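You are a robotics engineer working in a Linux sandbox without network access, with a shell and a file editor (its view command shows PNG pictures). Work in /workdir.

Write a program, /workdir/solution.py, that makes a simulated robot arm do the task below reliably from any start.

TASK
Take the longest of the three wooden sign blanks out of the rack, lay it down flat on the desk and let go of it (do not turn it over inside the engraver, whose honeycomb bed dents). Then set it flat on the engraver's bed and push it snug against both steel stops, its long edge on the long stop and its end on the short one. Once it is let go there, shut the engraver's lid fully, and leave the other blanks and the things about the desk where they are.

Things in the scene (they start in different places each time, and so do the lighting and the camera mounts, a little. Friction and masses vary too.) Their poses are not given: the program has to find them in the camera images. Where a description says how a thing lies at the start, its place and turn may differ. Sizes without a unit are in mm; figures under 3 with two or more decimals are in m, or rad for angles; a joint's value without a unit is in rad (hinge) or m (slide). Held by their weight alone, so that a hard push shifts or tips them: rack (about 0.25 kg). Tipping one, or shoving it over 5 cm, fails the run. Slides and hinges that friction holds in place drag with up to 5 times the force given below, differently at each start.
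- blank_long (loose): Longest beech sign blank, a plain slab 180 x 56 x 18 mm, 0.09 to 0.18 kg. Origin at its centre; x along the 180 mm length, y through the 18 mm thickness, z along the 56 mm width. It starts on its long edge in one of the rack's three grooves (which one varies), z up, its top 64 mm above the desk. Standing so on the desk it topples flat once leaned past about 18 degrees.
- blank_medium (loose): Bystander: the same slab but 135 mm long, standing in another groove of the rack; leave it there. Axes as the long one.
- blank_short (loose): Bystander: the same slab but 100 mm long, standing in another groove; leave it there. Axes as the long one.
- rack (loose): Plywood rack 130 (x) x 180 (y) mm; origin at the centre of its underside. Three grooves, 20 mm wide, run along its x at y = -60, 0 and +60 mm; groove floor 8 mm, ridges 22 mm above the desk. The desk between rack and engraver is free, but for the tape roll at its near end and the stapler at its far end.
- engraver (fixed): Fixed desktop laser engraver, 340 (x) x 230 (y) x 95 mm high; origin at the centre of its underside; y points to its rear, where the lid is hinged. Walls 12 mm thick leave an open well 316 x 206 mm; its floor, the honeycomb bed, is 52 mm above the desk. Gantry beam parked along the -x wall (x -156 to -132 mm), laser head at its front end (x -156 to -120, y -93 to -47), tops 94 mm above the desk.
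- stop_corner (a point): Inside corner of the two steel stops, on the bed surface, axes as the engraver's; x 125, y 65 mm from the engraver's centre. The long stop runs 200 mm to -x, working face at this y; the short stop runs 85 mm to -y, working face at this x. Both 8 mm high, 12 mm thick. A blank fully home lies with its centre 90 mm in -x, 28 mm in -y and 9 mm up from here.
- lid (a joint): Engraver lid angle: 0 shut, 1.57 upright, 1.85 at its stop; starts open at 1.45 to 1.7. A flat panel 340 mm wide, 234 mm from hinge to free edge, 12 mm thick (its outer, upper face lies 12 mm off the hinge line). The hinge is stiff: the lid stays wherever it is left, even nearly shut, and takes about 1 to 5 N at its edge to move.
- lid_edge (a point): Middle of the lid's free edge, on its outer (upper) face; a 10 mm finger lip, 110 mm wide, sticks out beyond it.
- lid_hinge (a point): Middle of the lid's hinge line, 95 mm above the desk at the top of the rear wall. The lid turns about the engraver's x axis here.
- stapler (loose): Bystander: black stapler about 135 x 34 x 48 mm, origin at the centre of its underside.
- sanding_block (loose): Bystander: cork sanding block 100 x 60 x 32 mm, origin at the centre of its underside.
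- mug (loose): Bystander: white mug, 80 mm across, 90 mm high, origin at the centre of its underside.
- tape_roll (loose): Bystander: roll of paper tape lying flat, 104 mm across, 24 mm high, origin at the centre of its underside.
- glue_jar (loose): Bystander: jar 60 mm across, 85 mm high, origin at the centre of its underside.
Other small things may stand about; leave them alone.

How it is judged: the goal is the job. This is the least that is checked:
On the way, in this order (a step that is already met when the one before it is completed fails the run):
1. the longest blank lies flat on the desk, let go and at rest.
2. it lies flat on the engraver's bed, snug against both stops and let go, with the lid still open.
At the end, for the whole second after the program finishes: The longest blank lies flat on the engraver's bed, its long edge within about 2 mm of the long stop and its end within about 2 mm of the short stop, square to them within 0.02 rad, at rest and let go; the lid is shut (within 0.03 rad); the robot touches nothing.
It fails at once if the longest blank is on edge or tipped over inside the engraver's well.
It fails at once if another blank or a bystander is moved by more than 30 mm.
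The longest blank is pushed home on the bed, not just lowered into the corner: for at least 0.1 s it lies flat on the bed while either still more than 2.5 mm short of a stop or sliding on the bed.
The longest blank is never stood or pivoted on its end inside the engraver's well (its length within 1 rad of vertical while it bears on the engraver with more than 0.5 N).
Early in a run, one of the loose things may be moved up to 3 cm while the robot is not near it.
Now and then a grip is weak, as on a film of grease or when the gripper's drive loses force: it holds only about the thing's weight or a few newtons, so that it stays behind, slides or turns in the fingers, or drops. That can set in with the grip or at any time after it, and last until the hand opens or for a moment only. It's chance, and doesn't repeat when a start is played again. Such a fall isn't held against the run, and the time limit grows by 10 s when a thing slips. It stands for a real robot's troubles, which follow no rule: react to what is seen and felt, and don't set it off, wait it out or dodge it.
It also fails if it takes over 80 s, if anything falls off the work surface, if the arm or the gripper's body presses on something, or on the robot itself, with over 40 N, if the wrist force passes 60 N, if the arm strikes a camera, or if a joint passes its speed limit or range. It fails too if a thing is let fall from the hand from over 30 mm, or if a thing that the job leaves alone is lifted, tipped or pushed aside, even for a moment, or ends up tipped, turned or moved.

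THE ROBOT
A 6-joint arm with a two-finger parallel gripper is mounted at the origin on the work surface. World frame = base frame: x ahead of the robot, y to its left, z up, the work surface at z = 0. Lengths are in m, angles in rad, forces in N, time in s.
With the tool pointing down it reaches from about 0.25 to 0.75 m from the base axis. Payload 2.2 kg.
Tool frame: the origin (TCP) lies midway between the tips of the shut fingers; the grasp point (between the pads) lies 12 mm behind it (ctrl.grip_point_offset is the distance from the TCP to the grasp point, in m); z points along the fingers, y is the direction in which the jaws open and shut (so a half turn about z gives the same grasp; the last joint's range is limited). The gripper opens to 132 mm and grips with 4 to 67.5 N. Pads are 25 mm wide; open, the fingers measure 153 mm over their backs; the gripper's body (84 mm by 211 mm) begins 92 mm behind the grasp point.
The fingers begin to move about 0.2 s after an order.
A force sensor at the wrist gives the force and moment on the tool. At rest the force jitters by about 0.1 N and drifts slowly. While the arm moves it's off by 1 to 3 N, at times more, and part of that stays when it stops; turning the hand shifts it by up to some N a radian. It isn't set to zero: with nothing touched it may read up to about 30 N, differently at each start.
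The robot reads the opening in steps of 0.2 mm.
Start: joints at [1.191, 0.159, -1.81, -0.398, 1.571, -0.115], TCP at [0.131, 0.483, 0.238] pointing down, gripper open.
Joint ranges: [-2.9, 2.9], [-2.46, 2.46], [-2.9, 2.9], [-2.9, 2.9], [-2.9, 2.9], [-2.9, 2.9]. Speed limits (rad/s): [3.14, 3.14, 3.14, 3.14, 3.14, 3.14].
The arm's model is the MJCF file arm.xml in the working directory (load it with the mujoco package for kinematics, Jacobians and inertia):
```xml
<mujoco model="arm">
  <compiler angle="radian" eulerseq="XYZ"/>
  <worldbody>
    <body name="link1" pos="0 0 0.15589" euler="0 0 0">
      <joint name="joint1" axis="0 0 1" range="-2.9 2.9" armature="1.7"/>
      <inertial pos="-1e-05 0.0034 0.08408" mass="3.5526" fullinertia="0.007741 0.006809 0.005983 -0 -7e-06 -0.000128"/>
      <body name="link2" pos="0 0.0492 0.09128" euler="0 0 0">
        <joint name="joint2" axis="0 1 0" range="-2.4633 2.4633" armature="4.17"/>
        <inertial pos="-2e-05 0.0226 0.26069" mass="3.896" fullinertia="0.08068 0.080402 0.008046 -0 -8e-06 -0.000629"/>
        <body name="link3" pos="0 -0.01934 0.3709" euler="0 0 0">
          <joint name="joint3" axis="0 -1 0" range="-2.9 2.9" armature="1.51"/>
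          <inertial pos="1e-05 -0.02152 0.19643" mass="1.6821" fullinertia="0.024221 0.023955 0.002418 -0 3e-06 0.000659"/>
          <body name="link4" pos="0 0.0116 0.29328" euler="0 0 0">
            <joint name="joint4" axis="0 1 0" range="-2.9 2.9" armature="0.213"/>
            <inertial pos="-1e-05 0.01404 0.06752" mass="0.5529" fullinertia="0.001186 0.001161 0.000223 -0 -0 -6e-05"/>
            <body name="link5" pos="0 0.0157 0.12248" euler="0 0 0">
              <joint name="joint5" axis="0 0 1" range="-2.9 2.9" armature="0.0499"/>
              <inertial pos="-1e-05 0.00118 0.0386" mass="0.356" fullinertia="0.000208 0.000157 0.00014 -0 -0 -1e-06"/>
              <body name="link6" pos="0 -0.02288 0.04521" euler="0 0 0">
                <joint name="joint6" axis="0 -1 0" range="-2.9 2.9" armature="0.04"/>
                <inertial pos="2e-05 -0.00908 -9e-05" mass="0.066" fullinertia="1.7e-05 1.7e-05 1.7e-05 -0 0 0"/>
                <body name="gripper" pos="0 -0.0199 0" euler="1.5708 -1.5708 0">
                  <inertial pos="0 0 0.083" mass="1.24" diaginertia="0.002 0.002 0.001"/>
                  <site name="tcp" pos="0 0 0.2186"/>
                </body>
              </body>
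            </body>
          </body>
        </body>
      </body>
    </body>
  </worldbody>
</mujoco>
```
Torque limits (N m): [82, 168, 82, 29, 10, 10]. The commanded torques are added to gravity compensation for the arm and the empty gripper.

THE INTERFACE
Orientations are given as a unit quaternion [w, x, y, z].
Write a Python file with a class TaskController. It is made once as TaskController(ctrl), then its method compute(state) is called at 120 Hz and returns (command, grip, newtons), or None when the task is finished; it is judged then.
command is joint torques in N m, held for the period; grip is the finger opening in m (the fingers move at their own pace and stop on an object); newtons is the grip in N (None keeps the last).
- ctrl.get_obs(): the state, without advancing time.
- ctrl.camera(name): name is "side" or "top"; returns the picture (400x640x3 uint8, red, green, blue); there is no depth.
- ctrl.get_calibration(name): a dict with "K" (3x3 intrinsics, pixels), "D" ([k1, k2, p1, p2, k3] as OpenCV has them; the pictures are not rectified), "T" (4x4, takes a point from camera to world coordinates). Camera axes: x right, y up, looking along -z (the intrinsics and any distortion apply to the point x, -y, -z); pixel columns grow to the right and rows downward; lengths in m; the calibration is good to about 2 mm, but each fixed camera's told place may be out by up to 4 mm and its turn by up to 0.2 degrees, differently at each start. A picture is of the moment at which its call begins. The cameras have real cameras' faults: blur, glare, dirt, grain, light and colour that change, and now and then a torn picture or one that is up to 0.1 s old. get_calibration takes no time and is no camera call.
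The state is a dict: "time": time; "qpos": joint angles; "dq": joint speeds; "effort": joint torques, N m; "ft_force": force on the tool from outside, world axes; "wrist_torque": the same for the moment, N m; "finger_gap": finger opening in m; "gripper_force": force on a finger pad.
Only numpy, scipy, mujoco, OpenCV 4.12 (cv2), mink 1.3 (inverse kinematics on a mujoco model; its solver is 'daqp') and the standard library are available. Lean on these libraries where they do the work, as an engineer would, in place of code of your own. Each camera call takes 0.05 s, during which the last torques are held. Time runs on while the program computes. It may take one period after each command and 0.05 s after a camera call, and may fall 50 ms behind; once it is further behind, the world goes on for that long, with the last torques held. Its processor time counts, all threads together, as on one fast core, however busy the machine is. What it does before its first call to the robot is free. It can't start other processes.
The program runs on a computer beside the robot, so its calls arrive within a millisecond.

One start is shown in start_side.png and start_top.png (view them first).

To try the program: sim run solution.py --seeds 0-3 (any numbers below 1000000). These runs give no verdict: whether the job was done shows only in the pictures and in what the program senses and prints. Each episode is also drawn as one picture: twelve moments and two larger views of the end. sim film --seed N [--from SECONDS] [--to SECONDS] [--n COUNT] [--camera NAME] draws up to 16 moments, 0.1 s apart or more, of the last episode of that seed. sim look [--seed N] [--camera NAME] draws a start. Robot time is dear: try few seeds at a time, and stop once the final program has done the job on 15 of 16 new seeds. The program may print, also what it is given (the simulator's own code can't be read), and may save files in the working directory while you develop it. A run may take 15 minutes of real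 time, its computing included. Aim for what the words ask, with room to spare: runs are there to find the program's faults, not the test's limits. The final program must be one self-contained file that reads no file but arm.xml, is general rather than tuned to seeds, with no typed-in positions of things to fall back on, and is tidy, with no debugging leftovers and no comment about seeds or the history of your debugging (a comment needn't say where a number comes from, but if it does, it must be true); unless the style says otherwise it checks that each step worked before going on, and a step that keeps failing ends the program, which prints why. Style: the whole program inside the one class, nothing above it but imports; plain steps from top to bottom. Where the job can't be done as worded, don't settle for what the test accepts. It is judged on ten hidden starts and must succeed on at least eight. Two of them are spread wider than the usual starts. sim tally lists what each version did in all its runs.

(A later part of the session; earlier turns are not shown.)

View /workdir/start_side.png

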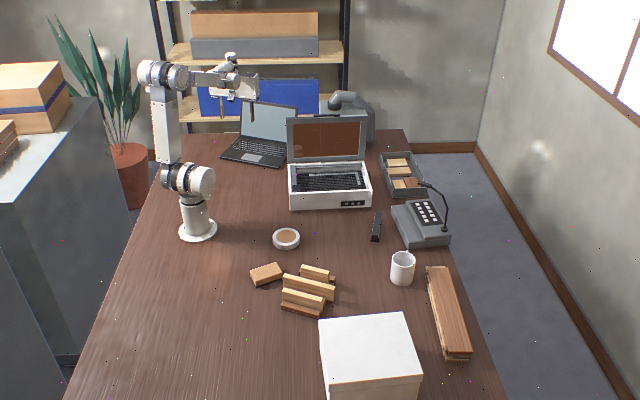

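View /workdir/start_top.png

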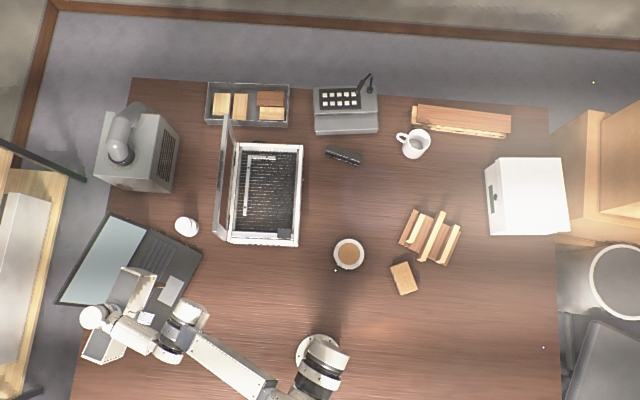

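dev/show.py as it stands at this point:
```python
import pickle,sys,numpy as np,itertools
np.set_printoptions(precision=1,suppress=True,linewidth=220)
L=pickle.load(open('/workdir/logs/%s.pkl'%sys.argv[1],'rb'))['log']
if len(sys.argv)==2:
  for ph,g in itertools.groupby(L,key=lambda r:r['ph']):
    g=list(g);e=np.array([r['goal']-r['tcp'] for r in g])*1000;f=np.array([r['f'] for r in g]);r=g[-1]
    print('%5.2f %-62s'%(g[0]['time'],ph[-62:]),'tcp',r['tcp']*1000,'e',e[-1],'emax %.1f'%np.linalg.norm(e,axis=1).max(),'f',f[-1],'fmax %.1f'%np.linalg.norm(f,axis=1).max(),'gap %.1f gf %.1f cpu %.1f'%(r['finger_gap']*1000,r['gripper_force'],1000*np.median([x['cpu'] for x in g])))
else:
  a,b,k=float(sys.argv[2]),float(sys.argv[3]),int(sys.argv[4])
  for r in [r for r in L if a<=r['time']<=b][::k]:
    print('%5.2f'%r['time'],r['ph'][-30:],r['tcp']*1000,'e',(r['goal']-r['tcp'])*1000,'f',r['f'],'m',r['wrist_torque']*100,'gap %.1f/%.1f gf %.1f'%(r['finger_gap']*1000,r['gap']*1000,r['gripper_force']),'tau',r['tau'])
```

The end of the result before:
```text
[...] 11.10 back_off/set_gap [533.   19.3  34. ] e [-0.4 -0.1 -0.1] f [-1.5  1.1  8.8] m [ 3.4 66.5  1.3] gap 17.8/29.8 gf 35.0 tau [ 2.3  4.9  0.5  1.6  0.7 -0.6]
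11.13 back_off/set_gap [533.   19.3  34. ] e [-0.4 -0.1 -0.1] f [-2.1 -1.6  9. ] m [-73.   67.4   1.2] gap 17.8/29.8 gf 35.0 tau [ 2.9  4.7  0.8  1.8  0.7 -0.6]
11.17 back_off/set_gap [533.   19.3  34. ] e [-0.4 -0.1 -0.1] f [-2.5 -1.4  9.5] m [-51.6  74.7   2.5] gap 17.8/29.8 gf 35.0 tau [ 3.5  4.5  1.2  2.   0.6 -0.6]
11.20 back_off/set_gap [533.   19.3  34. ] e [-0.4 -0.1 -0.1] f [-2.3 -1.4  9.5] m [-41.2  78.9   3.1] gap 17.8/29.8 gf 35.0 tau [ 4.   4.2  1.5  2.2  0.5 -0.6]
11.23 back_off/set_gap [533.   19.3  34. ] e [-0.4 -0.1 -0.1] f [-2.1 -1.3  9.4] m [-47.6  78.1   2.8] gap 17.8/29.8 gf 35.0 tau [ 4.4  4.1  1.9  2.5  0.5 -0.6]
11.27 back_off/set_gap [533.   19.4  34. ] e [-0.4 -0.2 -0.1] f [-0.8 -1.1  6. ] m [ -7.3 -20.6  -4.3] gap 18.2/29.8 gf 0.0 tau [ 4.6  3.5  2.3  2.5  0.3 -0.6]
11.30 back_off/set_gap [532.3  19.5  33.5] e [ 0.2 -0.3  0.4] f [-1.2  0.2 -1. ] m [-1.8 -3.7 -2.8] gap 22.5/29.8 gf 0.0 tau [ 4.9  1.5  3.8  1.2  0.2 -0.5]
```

```bash
cd /workdir; python3 dev/show.py 0.22461 | sed -n 88,125p | cut -c1-200; python3 dev/show.py 0.22461 5.3 6.7 5 | cut -c1-170; cat > dev/fric.py <<'E'
import pickle,sys,numpy as np,mujoco
from scipy.signal import savgol_filter as sg
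np.set_printoptions(precision=2,suppress=True,linewidth=220)
for name in sys.argv[1:]:
  L=pickle.load(open('/workdir/logs/%s.pkl'%name,'rb'))['log']
  m=mujoco.MjModel.from_xml_path('/workdir/arm.xml');d=mujoco.MjData(m);m.opt.disableflags|=mujoco.mjtDisableBit.mjDSBL_CONSTRAINT
  q,dq,tau=[np.array([r[k] for r in L]) for k in('qpos','dq','tau')];f=np.array([np.linalg.norm(r['f']) for r in L])
  acc=sg(dq,9,2,deriv=1,delta=1/120,axis=0);I=[];G=[]
  for i in range(len(L)):
    d.qpos[:]=q[i];d.qvel[:]=0;d.qacc[:]=0;mujoco.mj_inverse(m,d);g=d.qfrc_inverse.copy()
    d.qvel[:]=dq[i];d.qacc[:]=acc[i];mujoco.mj_inverse(m,d);I.append(d.qfrc_inverse-g);G.append(g)
  I=np.array(I);G=np.array(G)
  for j in range(6):
    best=[]
    for lag in range(0,5):
      t=np.roll(sg(tau[:,j],9,2),lag);k=(abs(dq[:,j])>0.03)&(f<5)
      A=np.c_[np.sign(dq[:,j]),dq[:,j],I[:,j],np.sign(dq[:,j])*abs(G[:,j]),np.ones(len(t))][k]
      c=np.linalg.lstsq(A,t[k],rcond=None)[0];best.append((np.std(A@c-t[k]),lag,c))
    r,lag,c=min(best,key=lambda b:b[0]);print(j,'rms %.2f lag %d'%(r,lag),'coul,visc,inertia,load,off',c,'meanG %.1f'%abs(G[:,j]).mean())
    res=(tau[:,j]-I[:,j])*np.sign(dq[:,j]);v=abs(dq[:,j])
    print('    ',np.array([np.median(res[(v>a)&(v<b)&(f<5)]) if ((v>a)&(v<b)).any() else np.nan for a,b in zip([.004,.01,.03,.06,.12,.25,.5,1],[.01,.03,.06,.12,.25,.5,1,3])]))
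E
python3 dev/fric.py 0.22461
```

```text
36.21 push_home/push/push/probe/tare/wait                            tcp [551.5 134.9  57. ] e [-0.4 -0.2 -1. ] emax 2.0 f [ 0.1  0.1 -0.1] fmax 0.7 gap 0.5 gf 0.0 cpu 0.0
36.33 push_home/push/push/probe                                      tcp [559.8 202.6  56.5] e [-0.1  3.1 -0.5] emax 3.1 f [-5.2 -8.4  5. ] fmax 11.0 gap 0.5 gf 4.7 cpu 0.0
38.07 push_home/push/push/wait                                       tcp [559.9 202.6  56.5] e [-0.2  3.1 -0.5] emax 3.2 f [-2.9 -6.6  3.3] fmax 11.4 gap 0.5 gf 3.4 cpu 0.0
38.22 push_home/push/push/move/follow                                tcp [558.7 201.9  55.3] e [ 0.1 -3.1  0.7] emax 3.2 f [ 0.6 -1.8 -0.4] fmax 8.0 gap 0.5 gf 0.0 cpu 0.0
38.35 push_home/push/push/rise/move/follow                           tcp [557.4 200.   79.5] e [ 1.5 -1.3  2.5] emax 4.0 f [-0.5  0.   0.8] fmax 4.7 gap 0.5 gf 0.0 cpu 0.0
38.62 push_home/push/push/move/follow                                tcp [451.8 257.3  81.7] e [-1.2  0.2  0.3] emax 5.5 f [-0.8  0.3 -0.1] fmax 4.2 gap 0.5 gf 0.0 cpu 0.0
39.21 push_home/push/push/lower_open_hand/tare/wait                  tcp [450.9 257.5  81.6] e [-0.3 -0.1  0.4] emax 1.2 f [-0.1 -0.   0.1] fmax 0.5 gap 0.5 gf 0.0 cpu 0.0
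39.33 push_home/push/push/lower_open_hand/move/follow                tcp [451.1 257.6  58.3] e [-0.5 -0.2 -2.3] emax 2.9 f [ 0.1  0.1 -0.8] fmax 4.3 gap 0.5 gf 0.0 cpu 0.0
39.60 push_home/push/push/probe/tare/wait                            tcp [451.2 257.6  57.2] e [-0.6 -0.2 -1.2] emax 2.4 f [ 0.2 -0.   0.1] fmax 1.8 gap 0.5 gf 0.0 cpu 0.0
39.73 push_home/push/push/probe                                      tcp [480.  254.4  56.5] e [ 1.  -0.7 -0.5] emax 3.2 f [-8.5 -1.   5.8] fmax 10.4 gap 0.5 gf 4.3 cpu 0.0
40.60 push_home/push/push/wait                                       tcp [480.  254.7  56.4] e [ 1.1 -0.9 -0.4] emax 1.5 f [-4.4  0.2  2. ] fmax 11.2 gap 0.5 gf 2.1 cpu 0.0
40.75 push_home/push/push/move/follow                                tcp [475.8 253.4  54.8] e [-1.7  1.2  1.2] emax 2.3 f [-1.6 -0.2 -0.9] fmax 4.8 gap 0.5 gf 0.0 cpu 0.1
40.88 push_home/push/push/rise/move/follow                           tcp [473.1 253.6  79.6] e [1.  1.  2.4] emax 3.1 f [-0.4  0.1  0.9] fmax 5.6 gap 0.5 gf 0.0 cpu 0.0
41.15 push_home/push/push/move/follow                                tcp [576.5 190.6  82.5] e [ 1.2 -0.2 -0.5] emax 5.7 f [ 0.2 -0.2 -0.4] fmax 3.1 gap 0.5 gf 0.0 cpu 0.0
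41.73 push_home/push/push/lower_open_hand/tare/wait                  tcp [577.3 190.2  82.6] e [ 0.4  0.1 -0.6] emax 1.3 f [-0.5 -0.1 -0.3] fmax 0.7 gap 0.5 gf 0.0 cpu 0.0
41.86 push_home/push/push/lower_open_hand/move/follow                tcp [578.7 190.5  58.4] e [-1.  -0.2 -2.4] emax 2.6 f [ 0.3  0.  -0.9] fmax 4.3 gap 0.5 gf 0.0 cpu 0.0
42.12 push_home/push/push/probe                                      tcp [579.9 200.1  57. ] e [-0.7  2.9 -1. ] emax 3.2 f [-3.8 -8.4  5.8] fmax 10.9 gap 0.5 gf 4.6 cpu 0.0
42.77 push_home/push/push/wait                                       tcp [579.9 200.1  56.9] e [-0.7  3.  -0.9] emax 3.2 f [-1.4 -6.3  4.3] fmax 11.4 gap 0.5 gf 3.3 cpu 0.0
42.92 push_home/push/push/move/follow                                tcp [578.6 199.2  55.5] e [-0.2 -3.2  0.5] emax 3.2 f [ 0.7 -1.4 -0.9] fmax 7.9 gap 0.5 gf 0.0 cpu 0.0
43.06 shut_lid/rise/move/follow                                      tcp [577.4 197.  122.8] e [ 1.  -0.9  2.2] emax 5.1 f [0.5 0.2 0.8] fmax 3.8 gap 0.5 gf 0.0 cpu 0.0
43.50 shut_lid/move/follow                                           tcp [486.1 427.8 287.3] e [-0.7 -0.4 -1. ] emax 8.8 f [-0.   0.4 -0.4] fmax 5.0 gap 0.5 gf 0.0 cpu 0.0
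45.77 shut_lid/follow                                                tcp [451.1 140.1 122.4] e [-0.3  0.3 -0.9] emax 4.0 f [-1.4 -0.6  2.7] fmax 7.0 gap 0.5 gf 1.3 cpu 0.0
49.77 shut_lid/probe                                                 tcp [451.3 140.7 106.9] e [-0.5 -0.3 -1.3] emax 1.4 f [-3.3 -2.7  9.3] fmax 10.3 gap 0.5 gf 9.0 cpu 0.0
50.58 shut_lid/rise/move/follow                                      tcp [450.1 141.5 173.1] e [ 0.7 -1.1  1.9] emax 5.2 f [0.4 0.2 0.8] fmax 26.3 gap 0.5 gf 0.0 cpu 0.0
51.02 shut_lid/wait                                                  tcp [450.4 140.9 174.2] e [ 0.4 -0.5  0.8] emax 2.3 f [ 0.4 -0.1 -0. ] fmax 0.6 gap 0.5 gf 0.0 cpu 0.0
 5.30 flat/take_standing_blank/grasp [ 406.8 -162.4   41.7] e [-0.4  0.2 -0.7] f [0.1 0.1 0.2] m [  6.1 -11.5  -3.1] gap 32.0/23.1 gf 0.0 tau [-0.2 10.9 -3.5 -0.7  0.  -0
 5.34 flat/take_standing_blank/grasp [ 406.7 -162.4   41.7] e [-0.3  0.2 -0.7] f [ 0.1 -0.   0.3] m [  5.7 -10.6  -3.9] gap 30.4/21.6 gf 0.0 tau [-0.1 10.8 -3.4 -0.6  0. 
 5.38 flat/take_standing_blank/grasp [ 406.8 -162.4   41.7] e [-0.4  0.2 -0.7] f [0.2 0.1 0.2] m [  4.6 -11.1  -3.3] gap 29.1/20.2 gf 0.0 tau [-0.2 10.9 -3.3 -0.6 -0.  -0
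 5.42 flat/take_standing_blank/grasp [ 406.8 -162.4   41.7] e [-0.4  0.2 -0.7] f [0.1 0.  0.1] m [  5.3 -10.8  -3. ] gap 27.5/18.7 gf 0.0 tau [-0.1 10.8 -3.2 -0.5  0.  -0
 5.47 flat/take_standing_blank/grasp [ 406.8 -162.4   41.7] e [-0.4  0.2 -0.7] f [ 0.  -0.   0.2] m [  4.8 -10.7  -3.9] gap 26.1/17.2 gf 0.0 tau [-0.2 10.8 -3.1 -0.4  0. 
 5.51 flat/take_standing_blank/grasp [ 406.8 -162.4   41.7] e [-0.4  0.2 -0.7] f [-0.   0.   0.1] m [  5.3 -10.7  -2.3] gap 24.6/15.8 gf 0.0 tau [-0.2 10.9 -3.  -0.4  0. 
 5.55 flat/take_standing_blank/grasp [ 406.7 -162.4   41.7] e [-0.3  0.2 -0.7] f [ 0.1 -0.1  0.2] m [  5.6 -11.9  -3.6] gap 23.2/14.3 gf 0.0 tau [-0.1 10.9 -2.9 -0.3  0. 
 5.59 flat/take_standing_blank/grasp [ 406.8 -162.4   41.7] e [-0.4  0.2 -0.7] f [-0.   0.   0.1] m [  5.4 -10.7  -3. ] gap 21.6/12.9 gf 0.0 tau [-0.2 10.8 -2.7 -0.2  0. 
 5.63 flat/take_standing_blank/grasp [ 406.8 -162.4   41.7] e [-0.3  0.2 -0.7] f [0.  0.1 0.3] m [  5.8 -11.1  -2.6] gap 20.2/11.4 gf 0.0 tau [-0.2 10.9 -2.6 -0.2  0.  -0
 5.67 flat/take_standing_blank/grasp [ 406.7 -162.4   41.7] e [-0.3  0.2 -0.7] f [ 0.1 -0.1  0.4] m [  0.1 -11.   -4.1] gap 18.9/10.0 gf 0.1 tau [-0.1 10.9 -2.5 -0.1  0. 
 5.72 flat/take_standing_blank/grasp [ 406.8 -162.4   41.8] e [-0.4  0.2 -0.8] f [0.1 0.3 1.2] m [ 6.9 -2.6 -1.9] gap 18.0/8.5 gf 8.0 tau [-0.2 11.  -2.5 -0.   0.  -0. ]
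 5.76 flat/take_standing_blank/grasp [ 406.8 -162.4   41.8] e [-0.4  0.2 -0.8] f [0.1 0.  0.8] m [ 6.1 -7.8 -2.5] gap 18.0/7.0 gf 8.0 tau [-0.3 11.  -2.4  0.  -0.  -0. ]
 5.80 flat/take_standing_blank/grasp [ 406.8 -162.4   41.7] e [-0.3  0.2 -0.7] f [ 0.  -0.   0.9] m [ 7.4 -7.5 -1.5] gap 18.0/5.6 gf 8.0 tau [-0.2 10.9 -2.2  0.1  0.  -0.
 5.84 flat/take_standing_blank/grasp [ 406.8 -162.4   41.8] e [-0.4  0.2 -0.8] f [ 0.1 -0.   0.9] m [ 8.3 -8.5 -1.4] gap 18.0/4.1 gf 8.0 tau [-0.2 11.  -2.2  0.2  0.  -0.
 5.88 flat/take_standing_blank/grasp [ 406.8 -162.4   41.8] e [-0.4  0.2 -0.8] f [ 0.1 -0.3  0.7] m [  2.2 -12.   -1.5] gap 18.0/2.7 gf 8.0 tau [-0.2 10.9 -2.   0.2  0.  
 5.92 take_standing_blank/grasp/wait [ 406.8 -162.4   41.8] e [-0.4  0.2 -0.8] f [ 0.3 -0.1  0.5] m [  1.8 -12.2  -3.7] gap 18.0/0.0 gf 4.1 tau [-0.3 11.  -1.9  0.3 -0.  
 5.97 take_standing_blank/grasp/wait [ 406.8 -162.4   41.8] e [-0.4  0.2 -0.8] f [ 0.1 -0.2  0.4] m [  2.8 -12.3  -3.8] gap 18.0/0.0 gf 3.7 tau [-0.2 10.9 -1.8  0.4  0.  
 6.01 take_standing_blank/grasp/wait [ 406.8 -162.4   41.8] e [-0.4  0.2 -0.8] f [ 0.2 -0.1  0.5] m [  3.  -12.3  -3.5] gap 18.0/0.0 gf 3.6 tau [-0.2 11.  -1.8  0.5  0.  
 6.05 take_standing_blank/grasp/wait [ 406.8 -162.4   41.8] e [-0.4  0.2 -0.8] f [ 0.2 -0.3  0.5] m [  2.6 -11.9  -2.9] gap 18.0/0.0 gf 3.6 tau [-0.3 10.9 -1.6  0.5  0.  
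 6.09 take_standing_blank/grasp/wait [ 406.8 -162.4   41.8] e [-0.4  0.2 -0.8] f [ 0.2 -0.2  0.4] m [  1.1 -11.4  -3.8] gap 18.0/0.0 gf 3.6 tau [-0.3 11.  -1.5  0.6  0.  
 6.13 take_standing_blank/grasp/wait [ 406.8 -162.4   41.7] e [-0.3  0.2 -0.7] f [ 0.1 -0.2  0.5] m [  1.2 -11.7  -3.3] gap 18.0/0.0 gf 3.6 tau [-0.3 11.  -1.4  0.7  0.  
 6.17 take_standing_blank/grasp/wait [ 406.8 -162.4   41.8] e [-0.4  0.2 -0.8] f [ 0.1 -0.1  0.5] m [  0.8 -12.2  -3.4] gap 18.0/0.0 gf 3.6 tau [-0.3 10.9 -1.2  0.8  0.  
 6.22 take_standing_blank/grasp/wait [ 406.8 -162.4   41.8] e [-0.4  0.2 -0.8] f [ 0.1 -0.2  0.4] m [  1.9 -12.9  -2.8] gap 18.0/0.0 gf 3.6 tau [-0.3 11.  -1.1  0.8 -0.  
 6.26 take_standing_blank/grasp/wait [ 406.8 -162.4   41.7] e [-0.3  0.2 -0.7] f [ 0.1 -0.1  0.5] m [  1.8 -12.6  -3.5] gap 18.0/0.0 gf 3.6 tau [-0.3 10.9 -1.   0.9  0.  
 6.30 ake_standing_blank/move/follow [ 406.7 -162.4   41.8] e [-0.3  0.2 -0.1] f [ 0.8 -0.7 -0.2] m [ -8.3 -32.6  -3.2] gap 18.0/0.0 gf 3.6 tau [  0.4 -39.2   4.6   3.   
 6.34 ake_standing_blank/move/follow [ 406.1 -162.1   43.5] e [ 0.3 -0.1  1.7] f [ 0.2 -1.3 -2.6] m [-26.3 -25.8  -8.4] gap 18.0/0.0 gf 3.6 tau [  0.4 -44.2   8.6   3.2  
 6.38 ake_standing_blank/move/follow [ 405.8 -161.9   48.4] e [ 0.6 -0.3  2.6] f [ 0.6 -1.2 -1.2] m [-22.4 -22.7  -8.8] gap 18.0/0.0 gf 3.6 tau [  0.1 -19.7   6.4   2.6  
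 6.42 ake_standing_blank/move/follow [ 405.7 -161.8   54. ] e [ 0.7 -0.4  2.8] f [-0.5 -0.6  0.4] m [-12.3 -19.2  -7.7] gap 18.0/0.0 gf 3.6 tau [-0.3  5.6  3.   1.5  0.  
 6.47 ake_standing_blank/move/follow [ 405.4 -161.7   57.6] e [ 1.  -0.5  2.7] f [ 0.1 -1.4  0.4] m [-30.5 -20.3 -10.7] gap 17.6/0.0 gf 35.0 tau [-0.5 14.1  1.6  0.7  0. 
 6.51 ake_standing_blank/move/follow [ 405.1 -161.5   58.5] e [ 1.3 -0.7  2.5] f [ 0.3 -1.4 -1.1] m [-34.  -29.7  -7.1] gap 17.6/0.0 gf 35.0 tau [-0.1 -9.6  4.5  1.4  0. 
 6.55 tanding_blank/rise/move/follow [ 405.  -161.5   59. ] e [ 1.4 -0.7  2.5] f [ 0.  -1.6 -4. ] m [-29.7 -22.7  -4.5] gap 17.6/0.0 gf 35.0 tau [  0.2 -35.1   8.2   2.3 
 6.59 tanding_blank/rise/move/follow [ 405.2 -161.5   61.6] e [ 1.2 -0.7  2.6] f [-0.2 -0.3 -4.3] m [  4.8 -12.2  -3.6] gap 17.6/0.0 gf 35.0 tau [  0.4 -45.6  10.    2.8 
 6.63 tanding_blank/rise/move/follow [ 405.4 -161.6   67.5] e [ 1.  -0.5  2.8] f [-0.3  0.  -4.1] m [  5.  -11.2  -2.7] gap 17.6/0.0 gf 35.0 tau [  0.4 -47.7  11.2   3.2 
 6.67 tanding_blank/rise/move/follow [ 405.8 -161.8   76.6] e [ 0.6 -0.4  3.3] f [ 0.9 -0.3 -3.6] m [  5.6 -11.   -3.1] gap 17.6/0.0 gf 35.0 tau [  0.4 -42.2  11.6   3.3 
0 rms 0.44 lag 1 coul,visc,inertia,load,off [ 5.55  6.11  1.    0.   -0.02] meanG 0.0
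     [ 5.39  5.52  5.77  6.03  6.47  7.47  9.61 15.33]
1 rms 1.05 lag 1 coul,visc,inertia,load,off [ 9.28 13.    1.01  0.08 -0.06] meanG 18.7
     [11.13 11.66 12.02 12.37 12.97 15.13 19.31 26.89]
2 rms 0.42 lag 1 coul,visc,inertia,load,off [4.44 4.02 1.01 0.07 0.06] meanG 9.7
     [5.14 5.46 5.34 5.36 5.79 6.49 7.9  9.14]
3 rms 0.15 lag 1 coul,visc,inertia,load,off [ 1.49  0.99  0.99  0.02 -0.04] meanG 3.1
     [1.56 1.57 1.61 1.61 1.71 1.96 2.23 2.7 ]
4 rms 0.10 lag 1 coul,visc,inertia,load,off [0.59 0.53 1.02 0.12 0.03] meanG 0.0
     [0.6  0.6  0.6  0.63 0.68 0.74 1.08 1.21]
5 rms 0.01 lag 1 coul,visc,inertia,load,off [  0.7    0.47   1.03 130.25  -0.  ] meanG 0.0
     [0.7  0.71 0.71 0.74 0.78 0.86 1.03 1.33]
```

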